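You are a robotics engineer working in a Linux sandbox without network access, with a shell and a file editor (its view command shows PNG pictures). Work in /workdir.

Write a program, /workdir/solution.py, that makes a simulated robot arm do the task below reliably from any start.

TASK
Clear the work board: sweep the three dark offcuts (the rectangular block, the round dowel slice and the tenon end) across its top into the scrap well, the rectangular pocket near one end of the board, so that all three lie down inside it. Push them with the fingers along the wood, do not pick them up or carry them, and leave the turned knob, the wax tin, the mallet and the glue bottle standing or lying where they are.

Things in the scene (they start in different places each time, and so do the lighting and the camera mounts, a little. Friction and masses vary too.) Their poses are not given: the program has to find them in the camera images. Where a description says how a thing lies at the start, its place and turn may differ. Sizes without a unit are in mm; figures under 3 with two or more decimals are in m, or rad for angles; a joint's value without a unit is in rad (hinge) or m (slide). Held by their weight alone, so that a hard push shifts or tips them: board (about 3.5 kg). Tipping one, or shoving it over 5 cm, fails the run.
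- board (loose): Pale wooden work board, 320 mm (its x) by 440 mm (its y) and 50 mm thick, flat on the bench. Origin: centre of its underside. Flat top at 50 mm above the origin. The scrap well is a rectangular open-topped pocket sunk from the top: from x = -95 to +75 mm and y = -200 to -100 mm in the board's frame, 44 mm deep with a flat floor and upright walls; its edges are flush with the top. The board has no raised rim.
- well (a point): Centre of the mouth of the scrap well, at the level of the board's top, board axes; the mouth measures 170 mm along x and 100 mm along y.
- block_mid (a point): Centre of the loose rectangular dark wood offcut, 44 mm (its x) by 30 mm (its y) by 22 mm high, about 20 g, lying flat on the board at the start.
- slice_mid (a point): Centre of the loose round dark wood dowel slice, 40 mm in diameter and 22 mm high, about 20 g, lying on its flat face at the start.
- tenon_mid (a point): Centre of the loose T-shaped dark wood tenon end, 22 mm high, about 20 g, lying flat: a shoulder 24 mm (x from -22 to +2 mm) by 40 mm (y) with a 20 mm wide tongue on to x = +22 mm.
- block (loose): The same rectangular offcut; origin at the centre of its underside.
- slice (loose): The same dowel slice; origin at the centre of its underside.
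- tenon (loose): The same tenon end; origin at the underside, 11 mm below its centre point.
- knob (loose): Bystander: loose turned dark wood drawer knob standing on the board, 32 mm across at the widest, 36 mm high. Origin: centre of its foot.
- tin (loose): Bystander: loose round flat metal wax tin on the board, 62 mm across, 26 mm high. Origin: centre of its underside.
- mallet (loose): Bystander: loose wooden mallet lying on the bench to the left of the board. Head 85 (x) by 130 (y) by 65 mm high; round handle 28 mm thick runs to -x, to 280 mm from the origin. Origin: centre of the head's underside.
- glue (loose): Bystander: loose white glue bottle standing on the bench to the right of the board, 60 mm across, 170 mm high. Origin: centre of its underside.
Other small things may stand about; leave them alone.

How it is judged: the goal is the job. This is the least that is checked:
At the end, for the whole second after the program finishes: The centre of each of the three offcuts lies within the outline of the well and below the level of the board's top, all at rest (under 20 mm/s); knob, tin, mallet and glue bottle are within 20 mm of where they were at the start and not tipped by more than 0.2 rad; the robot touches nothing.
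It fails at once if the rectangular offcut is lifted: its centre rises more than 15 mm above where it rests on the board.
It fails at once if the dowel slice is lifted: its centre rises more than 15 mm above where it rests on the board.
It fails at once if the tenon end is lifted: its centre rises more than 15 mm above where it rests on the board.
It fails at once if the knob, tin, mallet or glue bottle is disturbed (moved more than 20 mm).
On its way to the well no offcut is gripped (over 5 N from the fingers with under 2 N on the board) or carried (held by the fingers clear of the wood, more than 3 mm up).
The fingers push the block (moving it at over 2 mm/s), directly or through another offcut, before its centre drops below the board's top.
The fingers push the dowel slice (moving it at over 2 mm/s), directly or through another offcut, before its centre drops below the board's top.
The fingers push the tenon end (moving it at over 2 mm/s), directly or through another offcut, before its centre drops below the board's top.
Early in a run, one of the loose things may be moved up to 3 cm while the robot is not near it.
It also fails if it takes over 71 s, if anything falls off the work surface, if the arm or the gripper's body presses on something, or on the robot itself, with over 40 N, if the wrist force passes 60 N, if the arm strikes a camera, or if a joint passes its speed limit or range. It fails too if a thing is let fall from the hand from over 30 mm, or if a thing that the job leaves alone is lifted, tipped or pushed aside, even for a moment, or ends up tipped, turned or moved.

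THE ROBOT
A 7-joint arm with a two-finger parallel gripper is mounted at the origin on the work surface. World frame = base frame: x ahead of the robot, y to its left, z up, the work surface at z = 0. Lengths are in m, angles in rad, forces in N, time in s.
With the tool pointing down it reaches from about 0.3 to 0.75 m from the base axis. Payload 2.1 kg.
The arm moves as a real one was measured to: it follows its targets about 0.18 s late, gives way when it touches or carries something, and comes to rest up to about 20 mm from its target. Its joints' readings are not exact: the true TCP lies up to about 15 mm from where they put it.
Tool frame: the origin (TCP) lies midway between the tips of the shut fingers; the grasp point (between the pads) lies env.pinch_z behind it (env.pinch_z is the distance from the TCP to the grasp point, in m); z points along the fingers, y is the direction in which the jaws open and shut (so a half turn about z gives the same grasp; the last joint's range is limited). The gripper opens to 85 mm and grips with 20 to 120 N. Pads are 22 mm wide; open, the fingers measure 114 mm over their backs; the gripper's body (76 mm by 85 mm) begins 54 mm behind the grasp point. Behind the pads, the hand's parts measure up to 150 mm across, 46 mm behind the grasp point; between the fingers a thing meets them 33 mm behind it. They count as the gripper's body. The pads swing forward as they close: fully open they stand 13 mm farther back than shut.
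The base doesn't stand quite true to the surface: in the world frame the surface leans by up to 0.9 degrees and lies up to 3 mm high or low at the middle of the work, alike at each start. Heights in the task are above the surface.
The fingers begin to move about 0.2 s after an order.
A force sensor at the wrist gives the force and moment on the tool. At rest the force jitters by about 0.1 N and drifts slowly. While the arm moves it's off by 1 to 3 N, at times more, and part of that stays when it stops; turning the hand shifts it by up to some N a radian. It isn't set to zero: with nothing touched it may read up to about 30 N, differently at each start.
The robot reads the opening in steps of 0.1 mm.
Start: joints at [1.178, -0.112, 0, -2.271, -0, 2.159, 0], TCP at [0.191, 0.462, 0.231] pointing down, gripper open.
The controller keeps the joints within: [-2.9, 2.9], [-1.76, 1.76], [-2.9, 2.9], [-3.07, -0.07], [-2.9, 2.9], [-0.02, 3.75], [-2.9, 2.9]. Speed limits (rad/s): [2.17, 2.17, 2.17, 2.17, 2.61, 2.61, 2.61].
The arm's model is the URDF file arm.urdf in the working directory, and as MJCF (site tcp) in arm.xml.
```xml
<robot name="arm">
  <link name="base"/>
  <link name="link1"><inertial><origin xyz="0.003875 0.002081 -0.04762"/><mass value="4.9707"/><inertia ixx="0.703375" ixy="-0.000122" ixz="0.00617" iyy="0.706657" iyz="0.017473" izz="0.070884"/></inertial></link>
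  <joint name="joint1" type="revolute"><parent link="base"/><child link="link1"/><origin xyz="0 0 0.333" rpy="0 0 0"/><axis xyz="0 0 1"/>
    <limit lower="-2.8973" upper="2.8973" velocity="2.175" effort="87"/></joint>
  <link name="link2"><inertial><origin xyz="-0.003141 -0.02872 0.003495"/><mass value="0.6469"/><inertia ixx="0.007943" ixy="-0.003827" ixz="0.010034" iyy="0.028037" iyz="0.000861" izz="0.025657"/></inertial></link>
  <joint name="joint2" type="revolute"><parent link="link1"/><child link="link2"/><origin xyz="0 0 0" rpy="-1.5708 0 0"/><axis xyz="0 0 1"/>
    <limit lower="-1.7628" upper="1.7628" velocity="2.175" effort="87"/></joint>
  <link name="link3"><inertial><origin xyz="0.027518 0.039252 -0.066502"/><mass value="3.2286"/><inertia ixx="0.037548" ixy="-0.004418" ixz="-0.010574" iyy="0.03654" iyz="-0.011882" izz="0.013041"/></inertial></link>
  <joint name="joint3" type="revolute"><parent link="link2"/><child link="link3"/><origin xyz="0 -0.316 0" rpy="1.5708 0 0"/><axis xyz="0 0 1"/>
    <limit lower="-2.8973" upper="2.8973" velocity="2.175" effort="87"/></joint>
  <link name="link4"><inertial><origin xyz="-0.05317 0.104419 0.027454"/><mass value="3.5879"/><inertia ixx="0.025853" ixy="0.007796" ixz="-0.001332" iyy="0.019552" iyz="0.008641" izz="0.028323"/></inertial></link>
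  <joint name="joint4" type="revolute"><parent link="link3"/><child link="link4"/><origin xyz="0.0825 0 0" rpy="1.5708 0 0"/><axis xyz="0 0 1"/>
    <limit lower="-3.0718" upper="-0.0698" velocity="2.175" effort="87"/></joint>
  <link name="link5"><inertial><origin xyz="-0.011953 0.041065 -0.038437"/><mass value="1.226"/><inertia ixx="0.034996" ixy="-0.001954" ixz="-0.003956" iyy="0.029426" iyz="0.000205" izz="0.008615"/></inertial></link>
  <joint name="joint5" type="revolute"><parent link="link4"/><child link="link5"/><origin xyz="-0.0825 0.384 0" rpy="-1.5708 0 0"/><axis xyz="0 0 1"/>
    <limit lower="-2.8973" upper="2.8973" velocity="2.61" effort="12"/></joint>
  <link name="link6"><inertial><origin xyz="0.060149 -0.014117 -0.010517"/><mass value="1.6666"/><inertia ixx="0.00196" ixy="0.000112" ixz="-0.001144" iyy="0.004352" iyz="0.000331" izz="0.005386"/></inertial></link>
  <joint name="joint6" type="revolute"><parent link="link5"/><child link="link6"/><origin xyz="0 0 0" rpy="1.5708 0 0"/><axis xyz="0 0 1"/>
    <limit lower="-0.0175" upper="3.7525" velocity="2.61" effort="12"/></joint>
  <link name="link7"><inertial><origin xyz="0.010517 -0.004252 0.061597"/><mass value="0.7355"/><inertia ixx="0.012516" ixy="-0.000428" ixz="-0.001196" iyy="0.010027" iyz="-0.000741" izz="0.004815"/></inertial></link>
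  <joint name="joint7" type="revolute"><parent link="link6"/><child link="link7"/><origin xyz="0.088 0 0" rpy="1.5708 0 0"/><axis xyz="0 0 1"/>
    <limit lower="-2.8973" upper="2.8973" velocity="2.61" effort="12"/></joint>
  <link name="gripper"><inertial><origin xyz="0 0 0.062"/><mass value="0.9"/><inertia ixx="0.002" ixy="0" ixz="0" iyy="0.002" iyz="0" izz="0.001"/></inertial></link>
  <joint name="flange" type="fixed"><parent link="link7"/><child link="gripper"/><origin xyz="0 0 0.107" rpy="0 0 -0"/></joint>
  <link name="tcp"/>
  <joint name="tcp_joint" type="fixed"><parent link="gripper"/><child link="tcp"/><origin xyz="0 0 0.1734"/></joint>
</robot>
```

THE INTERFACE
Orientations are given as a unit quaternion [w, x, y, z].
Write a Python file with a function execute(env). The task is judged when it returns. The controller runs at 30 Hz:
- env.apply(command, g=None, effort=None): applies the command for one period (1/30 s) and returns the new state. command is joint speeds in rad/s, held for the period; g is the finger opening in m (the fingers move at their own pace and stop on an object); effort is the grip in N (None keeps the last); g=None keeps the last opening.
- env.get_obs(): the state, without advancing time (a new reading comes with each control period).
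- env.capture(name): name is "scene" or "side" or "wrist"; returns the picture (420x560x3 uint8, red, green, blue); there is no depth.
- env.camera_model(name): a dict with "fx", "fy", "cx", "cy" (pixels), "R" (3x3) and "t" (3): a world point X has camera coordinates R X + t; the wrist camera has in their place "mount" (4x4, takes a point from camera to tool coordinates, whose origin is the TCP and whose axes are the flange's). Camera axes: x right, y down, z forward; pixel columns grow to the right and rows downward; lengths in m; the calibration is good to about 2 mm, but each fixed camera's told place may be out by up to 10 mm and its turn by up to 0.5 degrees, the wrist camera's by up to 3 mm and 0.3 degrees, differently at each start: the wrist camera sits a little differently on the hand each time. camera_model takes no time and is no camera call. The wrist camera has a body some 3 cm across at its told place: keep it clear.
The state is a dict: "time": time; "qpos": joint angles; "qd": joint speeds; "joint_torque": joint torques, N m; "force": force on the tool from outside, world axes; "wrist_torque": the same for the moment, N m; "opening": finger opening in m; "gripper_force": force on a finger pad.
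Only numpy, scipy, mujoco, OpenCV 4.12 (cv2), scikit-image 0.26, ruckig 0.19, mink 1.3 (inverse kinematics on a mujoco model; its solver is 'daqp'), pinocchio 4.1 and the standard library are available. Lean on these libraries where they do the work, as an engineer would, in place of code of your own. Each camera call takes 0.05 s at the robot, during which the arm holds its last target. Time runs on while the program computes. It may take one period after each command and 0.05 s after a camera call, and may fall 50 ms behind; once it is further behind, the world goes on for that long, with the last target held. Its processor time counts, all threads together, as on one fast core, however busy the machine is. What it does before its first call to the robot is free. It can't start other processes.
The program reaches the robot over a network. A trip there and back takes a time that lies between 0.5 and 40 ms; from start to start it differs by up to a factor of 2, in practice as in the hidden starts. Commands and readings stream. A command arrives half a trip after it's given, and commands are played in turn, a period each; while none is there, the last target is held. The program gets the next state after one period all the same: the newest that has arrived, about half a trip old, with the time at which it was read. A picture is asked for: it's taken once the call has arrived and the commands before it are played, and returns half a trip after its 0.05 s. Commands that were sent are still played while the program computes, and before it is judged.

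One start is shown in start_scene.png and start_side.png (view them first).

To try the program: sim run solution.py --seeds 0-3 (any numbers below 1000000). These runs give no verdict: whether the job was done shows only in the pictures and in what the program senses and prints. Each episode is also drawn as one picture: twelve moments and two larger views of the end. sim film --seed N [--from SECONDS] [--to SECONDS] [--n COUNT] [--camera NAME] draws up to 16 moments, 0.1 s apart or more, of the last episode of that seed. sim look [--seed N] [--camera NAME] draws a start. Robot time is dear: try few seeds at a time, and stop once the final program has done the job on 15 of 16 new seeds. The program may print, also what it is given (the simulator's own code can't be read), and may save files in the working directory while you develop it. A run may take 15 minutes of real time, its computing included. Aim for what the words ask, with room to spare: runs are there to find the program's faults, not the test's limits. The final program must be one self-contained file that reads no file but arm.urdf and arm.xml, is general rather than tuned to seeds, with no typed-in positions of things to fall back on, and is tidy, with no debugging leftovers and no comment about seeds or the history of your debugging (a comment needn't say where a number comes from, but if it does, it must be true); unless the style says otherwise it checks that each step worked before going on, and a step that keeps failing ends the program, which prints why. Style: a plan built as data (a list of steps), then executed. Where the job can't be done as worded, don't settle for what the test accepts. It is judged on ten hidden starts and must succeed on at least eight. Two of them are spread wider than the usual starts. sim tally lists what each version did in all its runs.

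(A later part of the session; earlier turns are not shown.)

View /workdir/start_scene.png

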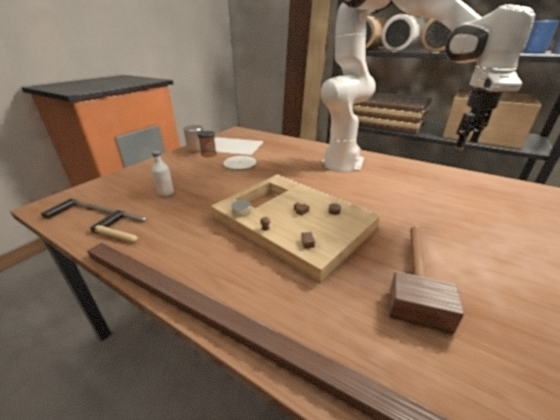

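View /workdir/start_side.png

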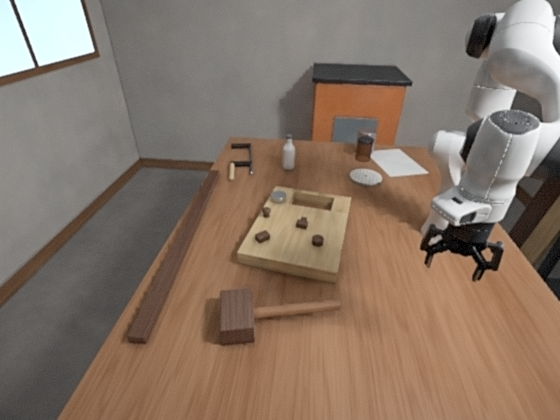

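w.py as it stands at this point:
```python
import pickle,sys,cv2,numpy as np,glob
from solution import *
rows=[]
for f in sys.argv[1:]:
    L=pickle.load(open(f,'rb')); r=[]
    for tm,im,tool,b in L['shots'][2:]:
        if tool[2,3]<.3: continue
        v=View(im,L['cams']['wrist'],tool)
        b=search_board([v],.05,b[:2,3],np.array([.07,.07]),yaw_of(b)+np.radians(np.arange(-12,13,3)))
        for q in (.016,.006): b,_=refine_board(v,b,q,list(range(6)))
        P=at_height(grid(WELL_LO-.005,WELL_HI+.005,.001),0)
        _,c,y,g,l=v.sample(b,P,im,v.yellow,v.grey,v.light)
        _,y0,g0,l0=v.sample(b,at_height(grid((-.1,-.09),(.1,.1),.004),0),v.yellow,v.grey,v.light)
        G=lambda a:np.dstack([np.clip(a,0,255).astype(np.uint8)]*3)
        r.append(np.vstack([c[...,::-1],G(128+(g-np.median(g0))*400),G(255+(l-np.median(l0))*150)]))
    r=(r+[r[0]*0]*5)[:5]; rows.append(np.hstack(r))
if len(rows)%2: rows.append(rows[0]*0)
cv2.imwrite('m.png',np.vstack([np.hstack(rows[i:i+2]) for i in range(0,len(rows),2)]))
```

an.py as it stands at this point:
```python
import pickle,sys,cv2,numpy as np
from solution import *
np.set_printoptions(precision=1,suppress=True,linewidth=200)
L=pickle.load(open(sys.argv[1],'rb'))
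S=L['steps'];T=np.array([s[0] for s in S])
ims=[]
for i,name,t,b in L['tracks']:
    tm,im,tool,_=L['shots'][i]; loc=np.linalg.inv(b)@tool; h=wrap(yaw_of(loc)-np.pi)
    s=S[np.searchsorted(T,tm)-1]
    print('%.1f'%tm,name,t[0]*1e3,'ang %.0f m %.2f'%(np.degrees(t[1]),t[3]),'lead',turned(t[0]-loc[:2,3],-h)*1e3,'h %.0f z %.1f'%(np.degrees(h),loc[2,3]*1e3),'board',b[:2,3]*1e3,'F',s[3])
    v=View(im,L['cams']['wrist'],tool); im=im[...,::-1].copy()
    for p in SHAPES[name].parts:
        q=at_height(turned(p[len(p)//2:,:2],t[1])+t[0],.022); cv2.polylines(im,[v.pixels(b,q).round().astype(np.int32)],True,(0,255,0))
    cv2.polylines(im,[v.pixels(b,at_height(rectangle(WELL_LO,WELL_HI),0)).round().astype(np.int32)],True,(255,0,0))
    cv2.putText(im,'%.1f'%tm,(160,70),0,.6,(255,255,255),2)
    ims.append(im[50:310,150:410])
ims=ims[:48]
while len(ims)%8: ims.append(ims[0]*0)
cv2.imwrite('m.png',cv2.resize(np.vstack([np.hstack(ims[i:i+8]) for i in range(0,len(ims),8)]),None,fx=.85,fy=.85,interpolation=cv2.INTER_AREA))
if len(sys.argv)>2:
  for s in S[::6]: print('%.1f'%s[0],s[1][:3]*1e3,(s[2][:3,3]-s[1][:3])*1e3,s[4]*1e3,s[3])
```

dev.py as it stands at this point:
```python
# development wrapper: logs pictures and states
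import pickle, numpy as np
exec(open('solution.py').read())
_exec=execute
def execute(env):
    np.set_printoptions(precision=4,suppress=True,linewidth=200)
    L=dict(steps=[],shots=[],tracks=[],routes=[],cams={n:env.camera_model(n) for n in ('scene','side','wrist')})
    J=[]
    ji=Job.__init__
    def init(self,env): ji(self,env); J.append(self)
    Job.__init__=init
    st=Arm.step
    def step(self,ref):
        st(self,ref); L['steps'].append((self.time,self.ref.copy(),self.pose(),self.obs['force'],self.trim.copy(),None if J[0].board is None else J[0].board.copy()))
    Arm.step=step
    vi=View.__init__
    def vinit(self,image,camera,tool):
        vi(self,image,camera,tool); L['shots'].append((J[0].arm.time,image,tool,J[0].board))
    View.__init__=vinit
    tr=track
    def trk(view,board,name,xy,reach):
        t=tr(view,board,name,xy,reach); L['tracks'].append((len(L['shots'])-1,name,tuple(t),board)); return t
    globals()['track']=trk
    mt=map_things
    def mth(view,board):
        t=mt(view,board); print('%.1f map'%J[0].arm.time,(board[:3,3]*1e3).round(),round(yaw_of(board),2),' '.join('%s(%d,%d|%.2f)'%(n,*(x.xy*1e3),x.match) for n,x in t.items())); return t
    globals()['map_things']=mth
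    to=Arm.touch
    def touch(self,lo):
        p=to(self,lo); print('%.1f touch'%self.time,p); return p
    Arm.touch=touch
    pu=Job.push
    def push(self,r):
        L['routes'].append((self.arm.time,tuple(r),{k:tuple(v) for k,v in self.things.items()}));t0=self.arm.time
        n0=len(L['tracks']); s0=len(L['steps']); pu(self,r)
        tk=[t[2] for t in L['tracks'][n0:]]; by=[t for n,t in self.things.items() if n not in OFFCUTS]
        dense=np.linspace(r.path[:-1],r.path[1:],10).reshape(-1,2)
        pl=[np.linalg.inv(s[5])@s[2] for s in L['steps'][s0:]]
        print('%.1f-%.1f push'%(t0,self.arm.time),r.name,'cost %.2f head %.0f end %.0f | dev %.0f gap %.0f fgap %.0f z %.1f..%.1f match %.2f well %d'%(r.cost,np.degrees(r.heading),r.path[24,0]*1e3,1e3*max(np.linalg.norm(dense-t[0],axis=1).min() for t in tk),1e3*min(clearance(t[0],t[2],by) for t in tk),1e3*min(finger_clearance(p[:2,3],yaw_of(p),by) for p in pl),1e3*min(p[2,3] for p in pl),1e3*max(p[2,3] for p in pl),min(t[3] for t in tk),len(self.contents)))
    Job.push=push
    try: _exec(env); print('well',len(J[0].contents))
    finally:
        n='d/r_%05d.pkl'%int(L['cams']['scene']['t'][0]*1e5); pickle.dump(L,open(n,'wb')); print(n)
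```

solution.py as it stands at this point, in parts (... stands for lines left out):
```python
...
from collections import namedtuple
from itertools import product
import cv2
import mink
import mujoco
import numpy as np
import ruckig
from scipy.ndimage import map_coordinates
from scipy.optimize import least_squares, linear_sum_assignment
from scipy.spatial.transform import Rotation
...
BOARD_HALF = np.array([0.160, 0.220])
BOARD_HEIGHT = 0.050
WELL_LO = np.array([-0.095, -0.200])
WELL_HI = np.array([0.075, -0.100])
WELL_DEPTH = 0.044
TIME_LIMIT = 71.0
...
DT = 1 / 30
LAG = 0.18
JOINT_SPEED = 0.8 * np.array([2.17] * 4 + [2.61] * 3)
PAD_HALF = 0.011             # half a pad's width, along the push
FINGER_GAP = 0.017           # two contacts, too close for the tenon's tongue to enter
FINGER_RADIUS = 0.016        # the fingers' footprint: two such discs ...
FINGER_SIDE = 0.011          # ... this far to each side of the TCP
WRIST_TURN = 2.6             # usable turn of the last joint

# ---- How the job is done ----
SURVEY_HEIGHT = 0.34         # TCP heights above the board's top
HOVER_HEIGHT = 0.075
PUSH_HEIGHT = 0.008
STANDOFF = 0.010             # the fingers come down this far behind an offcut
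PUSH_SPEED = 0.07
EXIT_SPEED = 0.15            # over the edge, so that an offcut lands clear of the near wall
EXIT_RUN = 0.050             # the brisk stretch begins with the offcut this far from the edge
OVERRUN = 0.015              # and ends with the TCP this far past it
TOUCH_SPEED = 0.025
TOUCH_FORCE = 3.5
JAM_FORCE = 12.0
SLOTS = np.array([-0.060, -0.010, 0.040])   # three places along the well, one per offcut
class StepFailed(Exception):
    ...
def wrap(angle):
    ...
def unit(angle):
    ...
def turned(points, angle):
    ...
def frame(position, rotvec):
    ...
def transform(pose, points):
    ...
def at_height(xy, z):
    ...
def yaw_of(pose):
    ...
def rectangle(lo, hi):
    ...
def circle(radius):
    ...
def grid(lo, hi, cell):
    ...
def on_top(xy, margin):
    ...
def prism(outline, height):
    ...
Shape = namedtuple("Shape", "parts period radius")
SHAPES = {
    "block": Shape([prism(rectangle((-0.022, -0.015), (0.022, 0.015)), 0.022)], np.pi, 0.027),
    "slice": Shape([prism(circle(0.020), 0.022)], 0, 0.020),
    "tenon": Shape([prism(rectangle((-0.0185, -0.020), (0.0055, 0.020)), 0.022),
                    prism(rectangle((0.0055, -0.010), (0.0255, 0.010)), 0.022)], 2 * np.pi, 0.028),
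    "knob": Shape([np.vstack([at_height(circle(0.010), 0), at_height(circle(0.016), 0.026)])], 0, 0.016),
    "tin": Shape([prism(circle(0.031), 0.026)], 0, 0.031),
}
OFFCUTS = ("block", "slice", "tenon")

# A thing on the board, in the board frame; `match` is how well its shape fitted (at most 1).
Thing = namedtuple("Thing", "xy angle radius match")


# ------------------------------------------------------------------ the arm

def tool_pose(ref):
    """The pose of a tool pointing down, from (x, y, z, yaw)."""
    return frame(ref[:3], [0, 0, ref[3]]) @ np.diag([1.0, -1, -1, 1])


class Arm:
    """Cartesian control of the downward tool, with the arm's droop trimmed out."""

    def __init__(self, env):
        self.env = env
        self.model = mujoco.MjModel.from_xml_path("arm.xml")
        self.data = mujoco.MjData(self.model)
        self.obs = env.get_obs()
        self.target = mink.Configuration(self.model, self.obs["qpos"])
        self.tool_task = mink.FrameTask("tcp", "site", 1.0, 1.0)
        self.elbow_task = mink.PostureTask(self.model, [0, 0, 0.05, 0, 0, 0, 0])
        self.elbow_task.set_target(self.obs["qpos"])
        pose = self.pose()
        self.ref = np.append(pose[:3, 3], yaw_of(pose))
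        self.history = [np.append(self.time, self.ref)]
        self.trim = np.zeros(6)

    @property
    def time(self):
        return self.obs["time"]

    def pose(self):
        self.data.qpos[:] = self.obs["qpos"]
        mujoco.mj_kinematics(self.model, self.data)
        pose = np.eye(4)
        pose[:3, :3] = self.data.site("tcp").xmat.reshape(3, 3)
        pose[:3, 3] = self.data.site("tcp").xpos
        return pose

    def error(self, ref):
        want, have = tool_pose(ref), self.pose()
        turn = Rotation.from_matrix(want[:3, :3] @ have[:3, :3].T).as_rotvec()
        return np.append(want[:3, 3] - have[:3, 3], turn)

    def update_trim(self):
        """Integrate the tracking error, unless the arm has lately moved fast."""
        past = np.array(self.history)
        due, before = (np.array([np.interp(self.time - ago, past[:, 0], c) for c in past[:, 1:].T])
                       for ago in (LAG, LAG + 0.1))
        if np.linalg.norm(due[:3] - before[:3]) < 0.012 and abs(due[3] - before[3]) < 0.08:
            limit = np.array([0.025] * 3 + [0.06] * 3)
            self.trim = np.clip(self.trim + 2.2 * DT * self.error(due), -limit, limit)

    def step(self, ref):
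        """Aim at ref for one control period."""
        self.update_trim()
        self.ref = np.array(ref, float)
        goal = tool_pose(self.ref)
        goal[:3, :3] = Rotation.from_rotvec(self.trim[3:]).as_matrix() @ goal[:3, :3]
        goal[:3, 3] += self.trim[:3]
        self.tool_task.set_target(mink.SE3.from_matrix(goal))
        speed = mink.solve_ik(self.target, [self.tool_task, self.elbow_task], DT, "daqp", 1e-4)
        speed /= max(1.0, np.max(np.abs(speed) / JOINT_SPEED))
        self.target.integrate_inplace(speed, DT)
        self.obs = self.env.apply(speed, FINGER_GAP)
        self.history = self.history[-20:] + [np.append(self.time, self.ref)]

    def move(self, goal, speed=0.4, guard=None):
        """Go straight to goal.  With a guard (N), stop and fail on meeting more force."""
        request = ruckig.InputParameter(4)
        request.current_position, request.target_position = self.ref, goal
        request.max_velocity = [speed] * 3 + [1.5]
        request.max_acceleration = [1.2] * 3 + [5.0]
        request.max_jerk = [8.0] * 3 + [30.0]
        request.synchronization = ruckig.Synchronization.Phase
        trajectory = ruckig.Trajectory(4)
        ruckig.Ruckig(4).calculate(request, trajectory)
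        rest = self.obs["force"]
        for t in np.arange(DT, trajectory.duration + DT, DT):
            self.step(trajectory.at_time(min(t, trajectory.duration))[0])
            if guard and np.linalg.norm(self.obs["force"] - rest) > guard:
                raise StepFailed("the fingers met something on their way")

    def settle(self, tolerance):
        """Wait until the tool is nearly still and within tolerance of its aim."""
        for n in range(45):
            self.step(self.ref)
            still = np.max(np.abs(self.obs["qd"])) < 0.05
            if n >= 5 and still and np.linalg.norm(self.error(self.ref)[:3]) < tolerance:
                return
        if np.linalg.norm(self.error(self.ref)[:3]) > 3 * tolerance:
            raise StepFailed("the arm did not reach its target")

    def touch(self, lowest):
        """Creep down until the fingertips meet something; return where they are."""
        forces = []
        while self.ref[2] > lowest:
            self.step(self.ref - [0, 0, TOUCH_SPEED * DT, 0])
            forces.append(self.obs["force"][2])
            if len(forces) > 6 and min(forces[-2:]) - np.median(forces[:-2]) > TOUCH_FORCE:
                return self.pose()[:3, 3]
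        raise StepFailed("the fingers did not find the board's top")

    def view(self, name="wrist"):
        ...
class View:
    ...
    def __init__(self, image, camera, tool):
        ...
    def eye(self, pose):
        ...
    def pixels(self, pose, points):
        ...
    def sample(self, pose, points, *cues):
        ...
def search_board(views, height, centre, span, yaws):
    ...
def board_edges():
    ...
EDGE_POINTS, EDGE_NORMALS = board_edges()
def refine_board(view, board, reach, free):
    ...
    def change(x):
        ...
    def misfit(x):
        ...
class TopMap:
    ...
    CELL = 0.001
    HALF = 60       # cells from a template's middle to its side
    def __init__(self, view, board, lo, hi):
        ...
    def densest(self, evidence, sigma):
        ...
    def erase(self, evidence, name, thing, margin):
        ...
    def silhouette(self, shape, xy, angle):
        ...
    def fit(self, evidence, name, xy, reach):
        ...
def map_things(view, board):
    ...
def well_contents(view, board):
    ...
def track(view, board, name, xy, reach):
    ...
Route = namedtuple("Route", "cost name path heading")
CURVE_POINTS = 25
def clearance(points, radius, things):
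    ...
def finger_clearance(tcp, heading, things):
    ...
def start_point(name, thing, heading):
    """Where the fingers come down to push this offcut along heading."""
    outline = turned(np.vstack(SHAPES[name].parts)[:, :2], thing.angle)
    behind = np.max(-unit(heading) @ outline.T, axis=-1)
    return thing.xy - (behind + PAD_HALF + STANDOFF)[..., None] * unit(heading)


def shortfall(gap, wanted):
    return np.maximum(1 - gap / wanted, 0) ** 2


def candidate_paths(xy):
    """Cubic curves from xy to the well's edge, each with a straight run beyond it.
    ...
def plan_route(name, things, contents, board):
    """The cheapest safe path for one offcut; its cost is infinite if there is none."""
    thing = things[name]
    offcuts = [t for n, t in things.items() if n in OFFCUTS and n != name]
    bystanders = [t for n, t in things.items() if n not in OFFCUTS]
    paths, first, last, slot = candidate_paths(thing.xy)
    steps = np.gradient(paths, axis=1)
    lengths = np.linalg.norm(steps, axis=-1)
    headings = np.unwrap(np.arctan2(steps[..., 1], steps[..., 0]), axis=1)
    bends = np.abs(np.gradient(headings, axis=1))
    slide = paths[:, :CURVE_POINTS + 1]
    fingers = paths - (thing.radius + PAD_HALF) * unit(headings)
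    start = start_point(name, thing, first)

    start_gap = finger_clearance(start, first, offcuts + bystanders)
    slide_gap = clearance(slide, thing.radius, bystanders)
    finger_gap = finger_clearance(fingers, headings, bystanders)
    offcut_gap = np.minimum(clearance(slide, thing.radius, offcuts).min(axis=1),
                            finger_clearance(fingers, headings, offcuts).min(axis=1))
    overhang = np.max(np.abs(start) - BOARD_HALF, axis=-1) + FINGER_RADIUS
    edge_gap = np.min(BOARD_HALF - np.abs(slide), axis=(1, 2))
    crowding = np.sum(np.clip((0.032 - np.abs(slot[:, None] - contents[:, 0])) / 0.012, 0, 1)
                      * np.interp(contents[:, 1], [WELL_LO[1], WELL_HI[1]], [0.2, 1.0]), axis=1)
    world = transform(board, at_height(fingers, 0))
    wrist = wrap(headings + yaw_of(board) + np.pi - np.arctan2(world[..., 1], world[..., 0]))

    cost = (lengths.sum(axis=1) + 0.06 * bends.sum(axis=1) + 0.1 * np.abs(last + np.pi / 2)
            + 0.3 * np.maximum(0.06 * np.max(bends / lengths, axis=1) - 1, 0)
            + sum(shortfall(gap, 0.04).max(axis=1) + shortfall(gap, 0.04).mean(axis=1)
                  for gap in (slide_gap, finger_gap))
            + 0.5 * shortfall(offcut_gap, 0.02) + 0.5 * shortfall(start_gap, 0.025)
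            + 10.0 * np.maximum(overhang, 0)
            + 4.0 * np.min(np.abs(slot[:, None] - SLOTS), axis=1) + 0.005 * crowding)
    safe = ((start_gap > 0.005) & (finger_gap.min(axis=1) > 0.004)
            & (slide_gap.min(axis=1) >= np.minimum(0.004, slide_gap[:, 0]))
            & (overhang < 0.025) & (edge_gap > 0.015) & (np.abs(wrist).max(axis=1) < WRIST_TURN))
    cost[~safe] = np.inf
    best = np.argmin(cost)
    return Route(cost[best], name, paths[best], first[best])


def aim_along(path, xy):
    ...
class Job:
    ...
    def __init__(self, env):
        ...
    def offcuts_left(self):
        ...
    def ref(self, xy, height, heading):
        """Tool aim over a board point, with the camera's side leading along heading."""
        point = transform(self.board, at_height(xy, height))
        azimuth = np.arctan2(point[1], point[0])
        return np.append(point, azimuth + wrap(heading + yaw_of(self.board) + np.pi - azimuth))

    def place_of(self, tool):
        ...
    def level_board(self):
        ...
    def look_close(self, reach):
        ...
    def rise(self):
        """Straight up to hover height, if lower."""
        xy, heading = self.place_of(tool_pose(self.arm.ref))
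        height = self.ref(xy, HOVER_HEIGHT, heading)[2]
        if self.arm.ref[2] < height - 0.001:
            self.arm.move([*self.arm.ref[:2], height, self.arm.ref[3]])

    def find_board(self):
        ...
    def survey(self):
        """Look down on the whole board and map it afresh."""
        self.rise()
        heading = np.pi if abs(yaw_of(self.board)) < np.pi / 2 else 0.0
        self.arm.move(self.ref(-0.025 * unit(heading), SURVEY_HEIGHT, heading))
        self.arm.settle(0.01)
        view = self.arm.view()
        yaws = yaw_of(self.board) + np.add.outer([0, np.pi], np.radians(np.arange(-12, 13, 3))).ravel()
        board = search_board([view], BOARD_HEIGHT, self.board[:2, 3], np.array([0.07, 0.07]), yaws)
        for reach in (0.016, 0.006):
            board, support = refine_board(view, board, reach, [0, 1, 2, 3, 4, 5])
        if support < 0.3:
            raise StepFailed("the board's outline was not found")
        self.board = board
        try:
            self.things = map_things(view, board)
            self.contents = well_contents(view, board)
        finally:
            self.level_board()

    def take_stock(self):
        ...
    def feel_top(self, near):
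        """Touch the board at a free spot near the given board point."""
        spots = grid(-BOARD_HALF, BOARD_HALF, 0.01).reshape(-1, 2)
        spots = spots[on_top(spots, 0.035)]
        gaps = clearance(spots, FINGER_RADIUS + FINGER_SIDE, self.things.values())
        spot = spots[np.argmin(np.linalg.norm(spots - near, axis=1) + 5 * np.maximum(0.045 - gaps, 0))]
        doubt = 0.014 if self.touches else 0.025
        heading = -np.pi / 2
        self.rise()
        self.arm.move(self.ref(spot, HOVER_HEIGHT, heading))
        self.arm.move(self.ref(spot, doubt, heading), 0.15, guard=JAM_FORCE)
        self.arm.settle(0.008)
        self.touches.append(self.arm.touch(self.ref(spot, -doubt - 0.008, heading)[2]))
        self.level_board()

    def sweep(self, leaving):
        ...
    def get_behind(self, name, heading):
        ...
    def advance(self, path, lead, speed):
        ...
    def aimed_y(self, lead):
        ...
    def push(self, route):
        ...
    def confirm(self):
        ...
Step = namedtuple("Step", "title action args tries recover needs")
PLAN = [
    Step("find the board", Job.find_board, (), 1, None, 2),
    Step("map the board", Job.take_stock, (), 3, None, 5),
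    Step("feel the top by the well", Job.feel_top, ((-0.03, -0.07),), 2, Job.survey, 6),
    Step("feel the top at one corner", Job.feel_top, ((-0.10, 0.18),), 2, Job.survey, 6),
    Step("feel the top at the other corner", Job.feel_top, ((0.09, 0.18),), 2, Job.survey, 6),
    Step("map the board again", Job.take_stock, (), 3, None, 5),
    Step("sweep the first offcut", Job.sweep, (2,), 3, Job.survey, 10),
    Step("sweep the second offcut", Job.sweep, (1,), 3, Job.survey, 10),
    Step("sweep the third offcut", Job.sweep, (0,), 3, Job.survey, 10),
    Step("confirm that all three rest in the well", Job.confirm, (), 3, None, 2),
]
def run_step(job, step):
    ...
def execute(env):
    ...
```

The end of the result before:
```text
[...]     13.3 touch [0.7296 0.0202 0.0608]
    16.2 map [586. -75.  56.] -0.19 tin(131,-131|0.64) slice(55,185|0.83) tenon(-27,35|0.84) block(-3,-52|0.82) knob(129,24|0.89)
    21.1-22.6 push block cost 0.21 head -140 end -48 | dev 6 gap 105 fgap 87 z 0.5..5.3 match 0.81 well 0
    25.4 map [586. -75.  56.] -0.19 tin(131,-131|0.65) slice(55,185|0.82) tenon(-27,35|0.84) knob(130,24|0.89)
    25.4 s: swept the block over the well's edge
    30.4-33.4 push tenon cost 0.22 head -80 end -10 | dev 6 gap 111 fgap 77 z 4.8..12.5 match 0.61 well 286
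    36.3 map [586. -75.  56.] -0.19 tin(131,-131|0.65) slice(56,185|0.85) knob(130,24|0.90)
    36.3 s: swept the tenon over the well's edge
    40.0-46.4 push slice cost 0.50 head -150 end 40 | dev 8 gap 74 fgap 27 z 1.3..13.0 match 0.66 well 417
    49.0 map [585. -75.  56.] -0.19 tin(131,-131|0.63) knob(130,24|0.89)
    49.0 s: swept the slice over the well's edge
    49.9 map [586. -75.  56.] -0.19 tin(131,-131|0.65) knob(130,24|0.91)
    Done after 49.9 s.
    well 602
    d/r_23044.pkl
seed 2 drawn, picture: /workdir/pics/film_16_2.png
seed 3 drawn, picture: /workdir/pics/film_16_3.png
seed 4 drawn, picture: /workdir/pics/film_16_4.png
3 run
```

```bash
cd /workdir; python w.py d/r_27529.pkl d/r_23044.pkl; python an.py d/r_28105.pkl 1 2>&1 | tail -3; python - <<'E'
import pickle,numpy as np
from solution import *
np.set_printoptions(precision=1,suppress=True,linewidth=200)
L=pickle.load(open('d/r_28105.pkl','rb'))
for s in L['steps'][280::12]: print('%.1f'%s[0],s[1]*[1e3,1e3,1e3,57.3],(s[2][:3,3]-s[1][:3])*1e3,s[4]*1e3,s[3], s[2][:3,2]*57)
E
python w.py d/r_27529.pkl d/r_23044.pkl
```

View /workdir/m.png

View /workdir/pics/film_16_2.png

```text
    return _nx.concatenate(arrs, 0, dtype=dtype, casting=casting)
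           ~~~~~~~~~~~~~~~^^^^^^^^^^^^^^^^^^^^^^^^^^^^^^^^^^^^^^^
ValueError: need at least one array to concatenate
9.8 [563.3 152.4  61.9  79. ] [-3.7 -2.5  8.3] [  3.4   0.2   1.6   2.1  -9.4 -18.9] [-0.  -1.4 -6.4] [  0.    0.4 -57. ]
10.2 [563.3 152.4  51.9  79. ] [-3.1 -1.2  7.9] [  6.4   2.1  -1.4  -4.6  -9.2 -14.6] [-4.6 -4.4  1.4] [ -0.    0.4 -57. ]
10.6 [563.3 152.4 105.4  79. ] [ -0.2   0.1 -43.3] [  9.    3.1  -6.1  -9.8  -9.2 -10. ] [-0.2 -1.9 -7.6] [  0.3   0.3 -57. ]
11.0 [564.7 152.1 134.7  79. ] [ 10.9   6.  -13.7] [  8.1   2.7  -4.7 -10.8  -7.7  -9.9] [ 0.1 -1.7 -4.6] [  0.9   0.5 -57. ]
11.4 [666.7 132.2 134.5  79. ] [-76.7  19.7   0.5] [  1.6  -1.7   0.6 -16.9   4.4 -11.1] [-1.7 -1.3 -5.8] [  0.6   0.1 -57. ]
11.8 [792.2 107.7 134.3  79. ] [-97.3   8.  -12.3] [  1.6  -1.7   0.6 -16.9   4.4 -11.1] [ 1.  -2.2 -5.3] [ -2.5  -0.8 -56.9]
12.2 [799.  106.3 133.8  79. ] [-79.3  -5.1 -70.4] [ 25.   -0.   25.   -4.2 -57.6   0.1] [-5.4 -1.1  5.9] [-11.9  -2.1 -55.7]
12.6 [789.1  93.8 155.   71.9] [15.6 14.4  0.4] [ 24.8   0.6  23.4  16.1 -56.4  21.1] [ 0.2 -2.3 -4.1] [  2.4  -0.1 -56.9]
13.0 [742.3  35.3 252.2  38.9] [ 65.2  35.1 -51.2] [ 21.8  -0.5  17.1  16.3 -41.1  19.2] [ 0.7 -0.9 -7.9] [  3.8   0.  -56.9]
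13.4 [693.8 -25.5 353.2   4.6] [ 63.7  24.5 -24.2] [ 21.8  -0.5  17.1  16.3 -41.1  19.2] [-2.3 -2.9 -5.8] [  4.3  -0.1 -56.8]
13.8 [671.8 -53.1 398.9 -11. ] [32.9  0.3 11.7] [ 21.8  -0.5  17.1  16.3 -41.1  19.2] [-3.2 -4.1 -4.9] [  3.3  -0.1 -56.9]
14.2 [671.8 -53.1 398.9 -11. ] [22.2 -4.2  9.9] [  2.3   2.9   3.8  18.1  -1.7 -14.1] [-2.8 -2.9 -6.6] [  1.9   0.  -57. ]
14.6 [671.8 -53.1 398.9 -11. ] [ 1.3 -0.2 -0.3] [ -8.7   5.1   1.6  15.7   5.2 -21.5] [-2.5 -2.4 -6.4] [ -0.7   0.3 -57. ]
15.0 [671.8 -53.1 398.9 -11. ] [-4.3  1.1  0.6] [ -6.4   4.5   1.   11.9  -4.  -19.7] [-2.6 -2.7 -6.2] [ -0.4   0.2 -57. ]
15.7 [692.2 -27.6 356.6   3.4] [-20.4 -19.2  36.9] [ -3.5   3.6   1.2   8.5  -6.8 -14.4] [-2.3 -3.1 -4.8] [  0.1   0.2 -57. ]
16.1 [741.   33.2 255.7  37.7] [-30.1 -25.6  52.6] [ -3.1   3.5   1.    8.2  -6.6 -12.5] [-1.7 -2.8 -6.6] [  0.3   0.3 -57. ]
16.5 [788.4  92.4 157.7  71.1] [-38.4 -24.1  44.9] [ -3.1   3.5   1.    8.2  -6.6 -12.5] [ 0.1 -3.8 -7.1] [ -0.5   0.3 -57. ]
16.9 [799.7 106.5 133.9  79. ] [-11.8   4.9  -4.7] [-2.2  3.2  1.3  7.8 -7.  -8. ] [-0.  -1.1 -6.8] [ -0.3   0.3 -57. ]
17.3 [799.6 106.6  85.1  79. ] [-3.   4.7 35.2] [ 3.5 -1.5  5.   3.1 -8.1 19.8] [ 0.4 -0.1 -6.2] [  0.1   0.4 -57. ]
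17.7 [799.6 106.7  73.3  79. ] [-3.1  2.2 -1.4] [  4.4  -2.1   4.3   1.7 -11.6  20.1] [-0.2 -1.5 -7.9] [ -0.7   0.3 -57. ]
18.1 [799.6 106.7  64.1  79. ] [-0.1  2.3  9.6] [  5.9  -4.2   3.8  -2.9 -17.1  20.3] [-0.  -1.2 -6. ] [ -0.1   0.3 -57. ]
18.5 [799.6 106.7  54.1  79. ] [1.2 1.4 8.9] [  5.5  -5.8  -0.4  -8.3 -17.   20.8] [-0.3 -0.7 -5.5] [  0.1   0.4 -57. ]
18.9 [799.6 106.7  90.6  79. ] [  1.5   1.3 -27.5] [  4.3  -6.9  -7.3 -13.8 -14.7  21.4] [-1.7 -0.8 -5.5] [  0.2   0.3 -57. ]
19.3 [799.6 106.7 137.7  79. ] [  4.8  -0.3 -22.7] [  3.8  -7.2  -7.8 -14.9 -13.5  21.5] [ 0.1 -1.6 -4.6] [  1.3   0.1 -57. ]
19.7 [778.4  80.8 179.6  64.6] [ 20.5  21.1 -44.9] [  0.4  -7.   -0.9 -16.1   6.4  17.2] [ 0.2 -1.8 -7.8] [  0.5  -0.1 -57. ]
20.1 [728.   19.2 279.3  30.3] [ 39.5  28.5 -49. ] [  0.1  -7.1   0.  -16.    7.1  15.1] [-0.7 -2.6 -5.4] [ -1.3  -0.4 -57. ]
20.5 [678.9 -40.8 376.3  -3. ] [ 52.9  22.4 -39.1] [  0.1  -7.1   0.  -16.    7.1  15.1] [-3.1 -2.2 -7.8] [ -0.3  -0.3 -57. ]
20.9 [667.2 -55.1 399.4 -11. ] [25.8 -7.7 13.8] [ -1.8  -6.5  -1.  -15.5   7.4  10.4] [-3.3 -3.5 -4.4] [  0.3  -0.4 -57. ]
21.3 [667.2 -55.1 399.4 -11. ] [23.8 -5.8 12.6] [-23.5   0.2 -13.5 -10.2   8.9 -19.9] [-2.5 -2.5 -6.2] [ -0.2  -0.3 -57. ]
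21.7 [667.2 -55.1 399.4 -11. ] [23.6 -2.1 10.1] [-25.    3.6 -24.1  -5.6   3.2 -21.6] [-2.6 -2.8 -5.9] [ -0.6  -0.3 -57. ]
22.1 [667.2 -55.1 399.4 -11. ] [24.3 -1.2  4.3] [-25.    4.9 -25.   -1.5  -9.9 -18.8] [-2.5 -2.8 -6. ] [ -1.   -0.2 -57. ]
22.9 [666.1 -54.4 395.5  -9.7] [28.3 -2.   9.1] [-25.    6.  -25.    2.6 -22.1 -16.2] [-2.7 -3.  -6.4] [ -0.5  -0.3 -57. ]
23.3 [642.2 -39.6 314.7  17.7] [64.6 -8.1 71.8] [-25.    6.6 -25.    6.2 -25.8  -7.7] [-3.3 -2.8 -4.9] [ -0.2  -0.3 -57. ]
23.7 [612.2 -21.1 213.1  52. ] [131.6  -6.4  77.5] [-25.    6.6 -25.    6.2 -25.8  -7.7] [ 0.3 -2.4 -5.8] [ -1.5  -0.3 -57. ]
24.1 [589.5  -7.1 136.3  78. ] [180.7   3.2  40.5] [-25.    6.6 -25.    6.2 -25.8  -7.7] [ 0.2 -2.  -7.6] [ -2.5  -0.4 -56.9]
24.5 [588.7  -6.6 133.7  78.9] [188.1   6.7  -6.3] [-25.    2.9 -22.4  10.3 -52.4  15.8] [-0.1 -1.2 -5.9] [ -2.6  -0.4 -56.9]
24.9 [588.7  -6.6 133.7  78.9] [195.   -2.9   2.4] [-25.    0.4 -21.2  15.8 -60.   22.8] [ 0.  -1.  -6.2] [ -1.1  -0.2 -57. ]
25.3 [588.7  -6.6 133.7  78.9] [195.   -3.4   2.5] [-25.    3.8 -23.4  16.4 -60.   19.9] [-0.1 -1.4 -6.5] [ -1.    0.1 -57. ]
25.7 [588.7  -6.6 133.7  78.9] [195.2   0.    2.5] [-25.    5.8 -25.   14.1 -60.   15.5] [-0.  -1.3 -6.3] [ -1.    0.1 -57. ]
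26.1 [596.8 -11.4 161.1  69.6] [187.4   6.  -24.8] [-25.    4.7 -25.   11.7 -60.    6.5] [-0.3 -1.4 -6.6] [ -0.9   0.1 -57. ]
26.5 [626.  -29.1 260.6  35.9] [150.5   0.6 -38.8] [-25.    4.3 -24.2  10.9 -60.    0.4] [ 1.2 -2.5 -6.1] [  0.9   0.1 -57. ]
26.9 [655.8 -46.9 361.5   1.7] [ 86.1   1.9 -21.1] [-25.    4.3 -24.2  10.9 -60.    0.4] [-1.3 -3.4 -7.4] [  2.1   0.  -57. ]
27.3 [666.9 -53.6 399.4 -11.1] [45.1 -1.6  9.4] [-25.    4.3 -24.2  10.9 -60.    0.4] [-2.3 -2.4 -6.7] [  3.   -0.1 -56.9]
27.7 [666.9 -53.6 399.4 -11.1] [37.3 -1.2 10.4] [-25.    5.7 -25.   13.  -16.9 -23. ] [-2.2 -2.7 -6.5] [  1.8  -0.  -57. ]
28.1 [666.9 -53.6 399.4 -11.1] [31.  -0.7  6.3] [-25.    6.6 -25.   12.2  -1.7 -20.5] [-2.5 -2.6 -6.2] [  0.3   0.1 -57. ]
28.5 [666.9 -53.6 399.4 -11.1] [29.6 -0.4  5.6] [-25.    7.1 -25.   10.4   0.2 -16.1] [-2.4 -2.5 -6.1] [  0.    0.1 -57. ]
28.9 [666.9 -53.6 399.4 -11.1] [29.6  0.6  5.6] [-25.    7.  -25.    8.4   0.2 -12.6] [-2.5 -2.7 -6.2] [ -0.    0.1 -57. ]
29.3 [666.9 -53.6 399.4 -11.1] [29.6  0.7  5.6] [-25.    6.4 -25.    6.5   0.1  -9.8] [-2.3 -2.8 -6.3] [ -0.    0.1 -57. ]
29.7 [666.9 -53.6 399.4 -11.1] [29.6  0.7  5.6] [-25.    5.7 -25.    4.5   0.1  -7. ] [-2.4 -2.8 -6.4] [ -0.    0.1 -57. ]
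30.1 [666.9 -53.6 399.4 -11.1] [29.6  0.7  5.6] [-25.    5.1 -25.    2.6  -0.   -4.2] [-2.7 -2.7 -6.1] [ -0.    0.1 -57. ]
```

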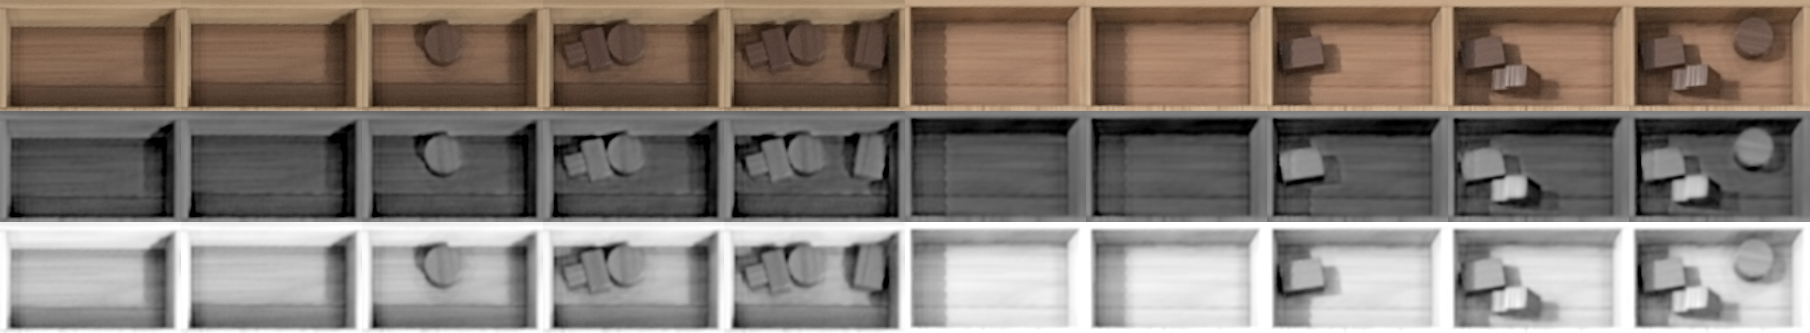

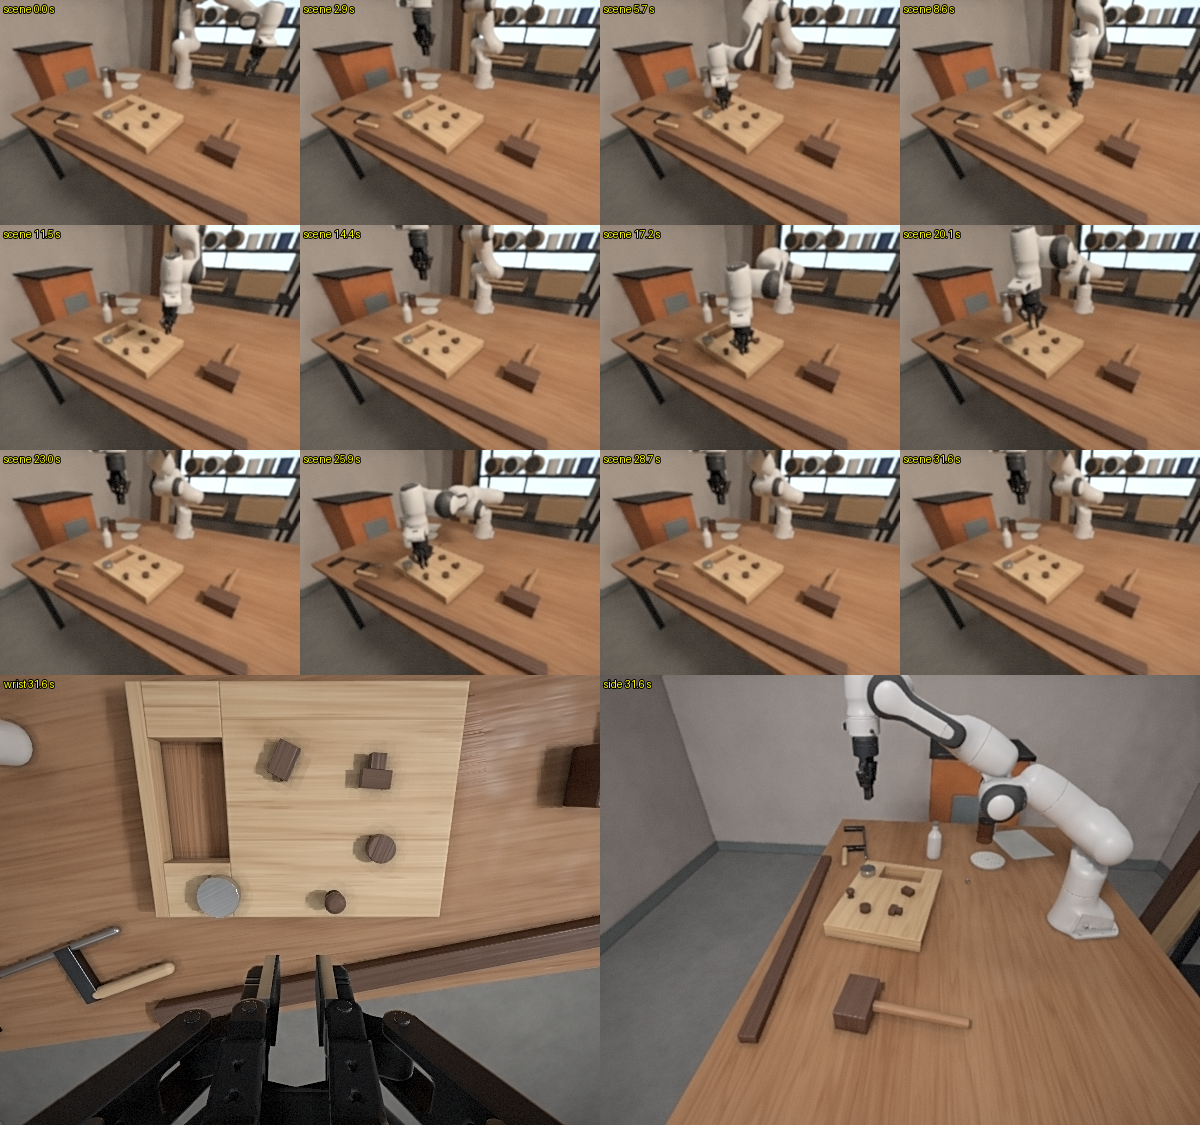

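```bash
cd /workdir; cat > sur.py <<'E'
import numpy as np,mujoco,pickle
from scipy.optimize import least_squares
class Sur:
    def __init__(s,p,q0):
        s.m=m=mujoco.MjModel.from_xml_path('arm.xml'); m.opt.gravity[:]=0; m.opt.timestep=1/240; m.opt.integrator=3
        s.K=np.array([40,30,50,25,35,25,10.])*p[0]; m.dof_damping[:]=np.array([4,6,5,5,3,2,1.])*p[1]
        s.Kx=np.array([750*p[2]]*3+[15*p[3]]*3); s.Dx=np.array([37.]*3+[2]*3)*p[4]; m.dof_frictionloss[:]=np.abs(p[5:12]); m.dof_solimp[:,:2]=.999; m.dof_solref[:,0]=.01
        s.d=mujoco.MjData(m); s.d.qpos[:]=q0; s.t=q0.copy(); s.J=np.zeros((6,7)); mujoco.mj_forward(m,s.d)
    def run(s,target,n=8):
        mujoco.mj_jacSite(s.m,s.d,s.J[:3],s.J[3:],0); J=s.J
        K=J.T@(s.Kx[:,None]*J)+np.diag(s.K); D=J.T@(s.Dx[:,None]*J)
        for i in range(n):
            s.d.qfrc_applied[:]=K@(target-s.d.qpos)-D@s.d.qvel; mujoco.mj_step(s.m,s.d)
        return s.d.qpos.copy()
if __name__=='__main__':
    np.set_printoptions(precision=3,suppress=True,linewidth=200)
    c,log,sh=pickle.load(open('d/p1_282782.pkl','rb')); Q=np.array([l[1] for l in log]); M=np.array([l[2]['qpos'] for l in log])
    def res(p):
        s=Sur(p,sh[0][2]['qpos']); X=[s.run(q) for q in Q]; return (np.array(X)[:-1]-M[1:]).ravel()
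    p=np.r_[1,1,1,1,1,[.8]*4,.4,.4,.3]; print(np.std(res(p)))
    f=least_squares(res,p,diff_step=.03,max_nfev=30,bounds=(.01,4)); print(f.x,f.fun.reshape(-1,7).std(0)*1e3); np.save('sur.npy',f.x)
E
python sur.py
```

```text
0.02382748539004135
[0.524 0.711 0.362 0.813 1.205 0.725 0.504 0.658 0.646 0.454 0.124 0.366] [2.997 4.463 3.026 4.708 5.194 6.732 9.018]
```

```bash
cd /workdir; python - <<'E'
s=open('sur.py').read()
s=s.replace("25,10.])*p[0]","25,10.])*p[0]*p[12:19]").replace("3,2,1.])*p[1]","3,2,1.])*p[1]*p[19:26]")
s=s.replace("p=np.r_[1,1,1,1,1,[.8]*4,.4,.4,.3]","p=np.r_[np.load('sur.npy')[:12],[1.]*14]").replace("return (np.array(X)[:-1]-M[1:]).ravel()","return np.r_[(np.array(X)[:-1]-M[1:]).ravel(),(p[12:]-1)*.03]")
open('sur.py','w').write(s)
s=open('solution.py').read()
def rep(a,b,n=1):
    global s
    assert s.count(a)==n,(a,s.count(a)); s=s.replace(a,b)
def between(a,b,new):
    global s
    i=s.index(a); j=s.index(b,i); s=s[:i]+new+s[j:]
between("def tool_pose","    def settle",'''def tool_pose(ref):
    """The tool's pose from (x, y, z, yaw, tilt); with no tilt it points straight down."""
    return frame(ref[:3], [0, 0, ref[3]]) @ frame([0, 0, 0], [0, -ref[4], 0]) @ np.diag([1.0, -1, -1, 1])


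class Arm:
    """Cartesian control of the tool, with the arm's friction and droop trimmed out."""

    def __init__(self, env):
        self.env = env
        self.model = mujoco.MjModel.from_xml_path("arm.xml")
        self.model.jnt_range[3, 1] = ELBOW_LIMIT
        self.data = mujoco.MjData(self.model)
        self.obs = env.get_obs()
        self.target = mink.Configuration(self.model, self.obs["qpos"])
        self.limits = [mink.ConfigurationLimit(self.model, gain=0.5, min_distance_from_limits=0.08)]
        self.tool_task = mink.FrameTask("tcp", "site", 1.0, 0.5)
        self.elbow_task = mink.PostureTask(self.model, [0, 0, 0.02, 0, 0, 0, 0])
        self.elbow_task.set_target(self.obs["qpos"])
        pose = self.pose()
        self.ref = np.append(pose[:3, 3], [yaw_of(pose), 0.0])
        self.history = [np.append(self.time, self.ref)]
        self.integral = np.zeros(6)
        self.proportional = np.zeros(6)

    @property
    def time(self):
        return self.obs["time"]

    def pose(self):
        self.data.qpos[:] = self.obs["qpos"]
        mujoco.mj_kinematics(self.model, self.data)
        pose = np.eye(4)
        pose[:3, :3] = self.data.site("tcp").xmat.reshape(3, 3)
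        pose[:3, 3] = self.data.site("tcp").xpos
        return pose

    def error(self, ref):
        want, have = tool_pose(ref), self.pose()
        turn = Rotation.from_matrix(want[:3, :3] @ have[:3, :3].T).as_rotvec()
        return np.append(want[:3, 3] - have[:3, 3], turn)

    def trim(self):
        """Correction for the tracking error, which counts only while the tool moves slowly."""
        past = np.array(self.history)
        due, before = (np.array([np.interp(self.time - ago, past[:, 0], c) for c in past[:, 1:].T])
                       for ago in (LAG, LAG + 0.1))
        slow = np.linalg.norm(due[:3] - before[:3]) < 0.018 and abs(due[3] - before[3]) < 0.15
        limit = np.array([0.015] * 3 + [0.04] * 3)
        error = np.clip(self.error(due), -limit, limit) * slow
        self.integral = np.clip(self.integral + TRIM_RATE * DT * error, -limit, limit)
        self.proportional += 0.5 * (TRIM_GAIN * error - self.proportional)
        return self.integral + self.proportional

    def step(self, ref):
        """Aim at ref for one control period.  Returns the share of it that the joints could do."""
        trim = self.trim()
        self.ref = np.array(ref, float)
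        goal = tool_pose(self.ref)
        goal[:3, :3] = Rotation.from_rotvec(trim[3:]).as_matrix() @ goal[:3, :3]
        goal[:3, 3] += trim[:3]
        self.tool_task.set_target(mink.SE3.from_matrix(goal))
        speed = mink.solve_ik(self.target, [self.tool_task, self.elbow_task], DT, "daqp", 1e-4,
                              limits=self.limits)
        share = 1 / max(1.0, np.max(np.abs(speed) / JOINT_SPEED))
        self.target.integrate_inplace(share * speed, DT)
        self.obs = self.env.apply(share * speed, FINGER_GAP)
        self.history = self.history[-20:] + [np.append(self.time, self.ref)]
        return share

    def move(self, goal, speed=0.4, guard=None):
        """Go straight to goal.  With a guard (N), stop and fail on meeting more force."""
        request = ruckig.InputParameter(5)
        request.current_position, request.target_position = self.ref, goal
        request.max_velocity = [speed] * 3 + [1.5] * 2
        request.max_acceleration = [1.2] * 3 + [5.0] * 2
        request.max_jerk = [8.0] * 3 + [30.0] * 2
        request.synchronization = ruckig.Synchronization.Phase
        trajectory = ruckig.Trajectory(5)
        ruckig.Ruckig(5).calculate(request, trajectory)
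        rest = self.obs["force"]
        t, share = 0.0, 1.0
        while t < trajectory.duration:
            t = min(t + DT * max(share ** 2, 0.1), trajectory.duration)
            share = self.step(trajectory.at_time(t)[0])
            if guard and np.linalg.norm(self.obs["force"] - rest) > guard:
                raise StepFailed("the fingers met something on their way")

''')
rep("[0, 0, TOUCH_SPEED * DT, 0]","[0, 0, TOUCH_SPEED * DT, 0, 0]")
rep("WRIST_TURN = 2.6             # usable turn of the last joint\n","""WRIST_TURN = 2.8             # usable turn of the last joint
ELBOW_LIMIT = -0.7           # keeps the elbow bent, short of full stretch
EASY_REACH = 0.72            # from the base axis, at the board's level ...
FULL_REACH = 0.78
HIGH_REACH = 0.64            # ... and at survey height
TRIM_GAIN = 1.0
TRIM_RATE = 3.0              # 1/s
""")
rep("return np.append(point, azimuth + wrap(heading + yaw_of(self.board) + np.pi - azimuth))","return np.append(point, [azimuth + wrap(heading + yaw_of(self.board) + np.pi - azimuth), 0.0])")
rep("self.arm.move([*self.arm.ref[:2], height, self.arm.ref[3]])","self.arm.move([*self.arm.ref[:2], height, *self.arm.ref[3:]])")
rep("""        self.arm.move(self.ref(-0.025 * unit(heading), SURVEY_HEIGHT, heading))
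""","""        above = self.ref(-0.025 * unit(heading), SURVEY_HEIGHT, heading)
        # A far board is viewed from nearer the base, with the tool tilted out at it.
        above[4] = max(0.0, np.linalg.norm(above[:2]) - HIGH_REACH) / 0.5
        above[:2] -= SURVEY_HEIGHT * np.tan(above[4]) * unit(above[3])
        self.arm.move(above)
""")
rep("        spots = spots[on_top(spots, 0.035)]\n","        spots = spots[on_top(spots, 0.035) & (reach_of(self.board, spots) < EASY_REACH)]\n")
rep("def shortfall(","""def reach_of(board, xy):
    \"\"\"Distance of board points from the base axis.\"\"\"
    return np.linalg.norm(transform(board, at_height(xy, 0))[..., :2], axis=-1)


def shortfall(""")
rep("""    world = transform(board, at_height(fingers, 0))
""","""    reach = np.maximum(reach_of(board, fingers).max(axis=1), reach_of(board, start))
    world = transform(board, at_height(fingers, 0))
""")
rep("+ 10.0 * np.maximum(overhang, 0)\n","+ 10.0 * np.maximum(overhang, 0) + 3.0 * np.maximum(reach - EASY_REACH, 0)\n")
rep("& (overhang < 0.025) & (edge_gap > 0.015) & (np.abs(wrist).max(axis=1) < WRIST_TURN))","& (overhang < 0.025) & (edge_gap > 0.015)\n            & (reach < FULL_REACH) & (np.abs(wrist).max(axis=1) < WRIST_TURN))")
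open('solution.py','w').write(s)
d=open('dev.py').read()
d=d.replace("st(self,ref); L['steps'].append((self.time,self.ref.copy(),self.pose(),self.obs['force'],self.trim.copy(),None if J[0].board is None else J[0].board.copy()))",
"r=st(self,ref); L['steps'].append((self.time,self.ref.copy(),self.pose(),self.obs['force'],self.integral.copy(),None if J[0].board is None else J[0].board.copy(),self.target.q.copy(),self.obs['qpos'])); return r")
open('dev.py','w').write(d)
E
python sur.py
cat > tune.py <<'E'
import numpy as np,solution as S
from solution import *
from sur import Sur
class Env:
    def __init__(s,delay):
        q=np.array([1.178,-.106,0,-2.271,0,2.159,0]); s.s=Sur(np.load('sur.npy'),q); s.t=0; s.q=q.copy(); s.H=[]; s.delay=delay; s.log=[]; s.rec()
    def rec(s): s.H.append(dict(time=s.t,qpos=s.s.d.qpos.copy(),qd=s.s.d.qvel.copy(),force=np.zeros(3))); s.log.append(s.s.d.site_xpos[0].copy())
    def get_obs(s): return s.H[max(0,len(s.H)-1-s.delay)]
    def apply(s,v,g=None): s.q=s.q+v*DT; s.s.run(s.q); s.t+=DT; s.rec(); return s.get_obs()
    def stall(s):
        for _ in range(2+(s.delay>1)): s.apply(np.zeros(7))
def trial(delay,bx,xy,head,slot):
    e=Env(delay); j=Job(e); j.board=frame([bx,-.05,.055],[0,0,-.1]); a=j.arm
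    a.move(j.ref((.025,0),.34,np.pi)); a.settle(.01); t0=e.t
    paths,f,l,sl=candidate_paths(np.array(xy)); k=np.argmin(abs(f-np.radians(head))+abs(l+np.pi/2)+abs(sl-slot)); h=f[k]
    st=np.array(xy)-.04*unit(h)
    a.move(j.ref(st,.075,h)); a.settle(.006); a.move(j.ref(st+.003,.04,h),.15); a.settle(.004); n0=len(e.log); a.move(j.ref(st+.003,.008,h),.06); a.settle(.006); t1=e.t; n1=len(e.log)
    dxy=np.abs(np.array(e.log[n0:n1])[:,:2]-a.ref[:2]).max()
    lead=np.array([.028,0]); p=0
    while j.aimed_y(np.zeros(2))>-.115:
        lv=j.aimed_y(lead)<-.05
        if not lv and p%5==0: e.stall(); a.obs=e.get_obs()
        j.advance(paths[k],lead,.15 if lv else .07); p+=1
    a.settle(.01); z=np.array(e.log[n1-8:])[:,2]-.055
    return z[8:].min()*1e3,z[8:].max()*1e3,dxy*1e3,t1-t0
cases=[(.6,(0,-.02),-130,-.01),(.6,(-.03,.06),-130,-.06),(.58,(0,-.05),-140,-.06),(.58,(.055,.18),-150,.04),(.5,(-.1,.15),-80,-.06),(.64,(.05,.11),-100,.04),(.5,(-.03,.16),-60,.04)]
if __name__=='__main__':
  np.set_printoptions(precision=1,suppress=True,linewidth=200)
  for g,r in ((0,2.2),(0,3),(.5,3),(1,3),(1,5),(1.5,4),(2,5),(3,6)):
    S.TRIM_GAIN,S.TRIM_RATE=g,r; o=[]
    for d in (1,2):
        R=np.array([trial(d,*c) for c in cases]); o.append(np.r_[R[:,0].min(),R[:,1].max(),R[:,2].max(),R[:,3].mean()])
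    print(g,r,*o)
E
python tune.py
```

```text
0.0063834234721023226
[1.697 1.279 0.125 0.175 0.258 0.761 0.895 1.037 0.674 0.401 0.085 0.099 0.863 0.615 1.559 0.464 1.627 0.211 0.096 1.986 0.632 0.959 0.849 1.018 0.434 0.189] [3.384 4.652 2.213 4.095 1.921 5.897 5.788]
0 2.2 [ 1.9 15.3  2.6  5.9] [ 1.  15.9  3.9  6.2]
0 3 [ 3.5 15.3  4.5  6.4] [-4.1 19.1  4.1  6.8]
0.5 3 [ 4.2 13.6  3.6  5.6] [ 2.9 15.   3.6  6.2]
1 3 [-1.7 17.2  3.1  5.6] [ 2.1 12.9  4.7  6.6]
Traceback (most recent call last):
  File "/workdir/tune.py", line 32, in <module>
    R=np.array([trial(d,*c) for c in cases]); o.append(np.r_[R[:,0].min(),R[:,1].max(),R[:,2].max(),R[:,3].mean()])
                ~~~~~^^^^^^
  File "/workdir/tune.py", line 17, in trial
    a.move(j.ref(st,.075,h)); a.settle(.006); a.move(j.ref(st+.003,.04,h),.15); a.settle(.004); n0=len(e.log); a.move(j.ref(st+.003,.008,h),.06); a.settle(.006); t1=e.t; n1=len(e.log)
                                                                                ~~~~~~~~^^^^^^
  File "/workdir/solution.py", line 242, in settle
    raise StepFailed("the arm did not reach its target")
solution.StepFailed: the arm did not reach its target
```

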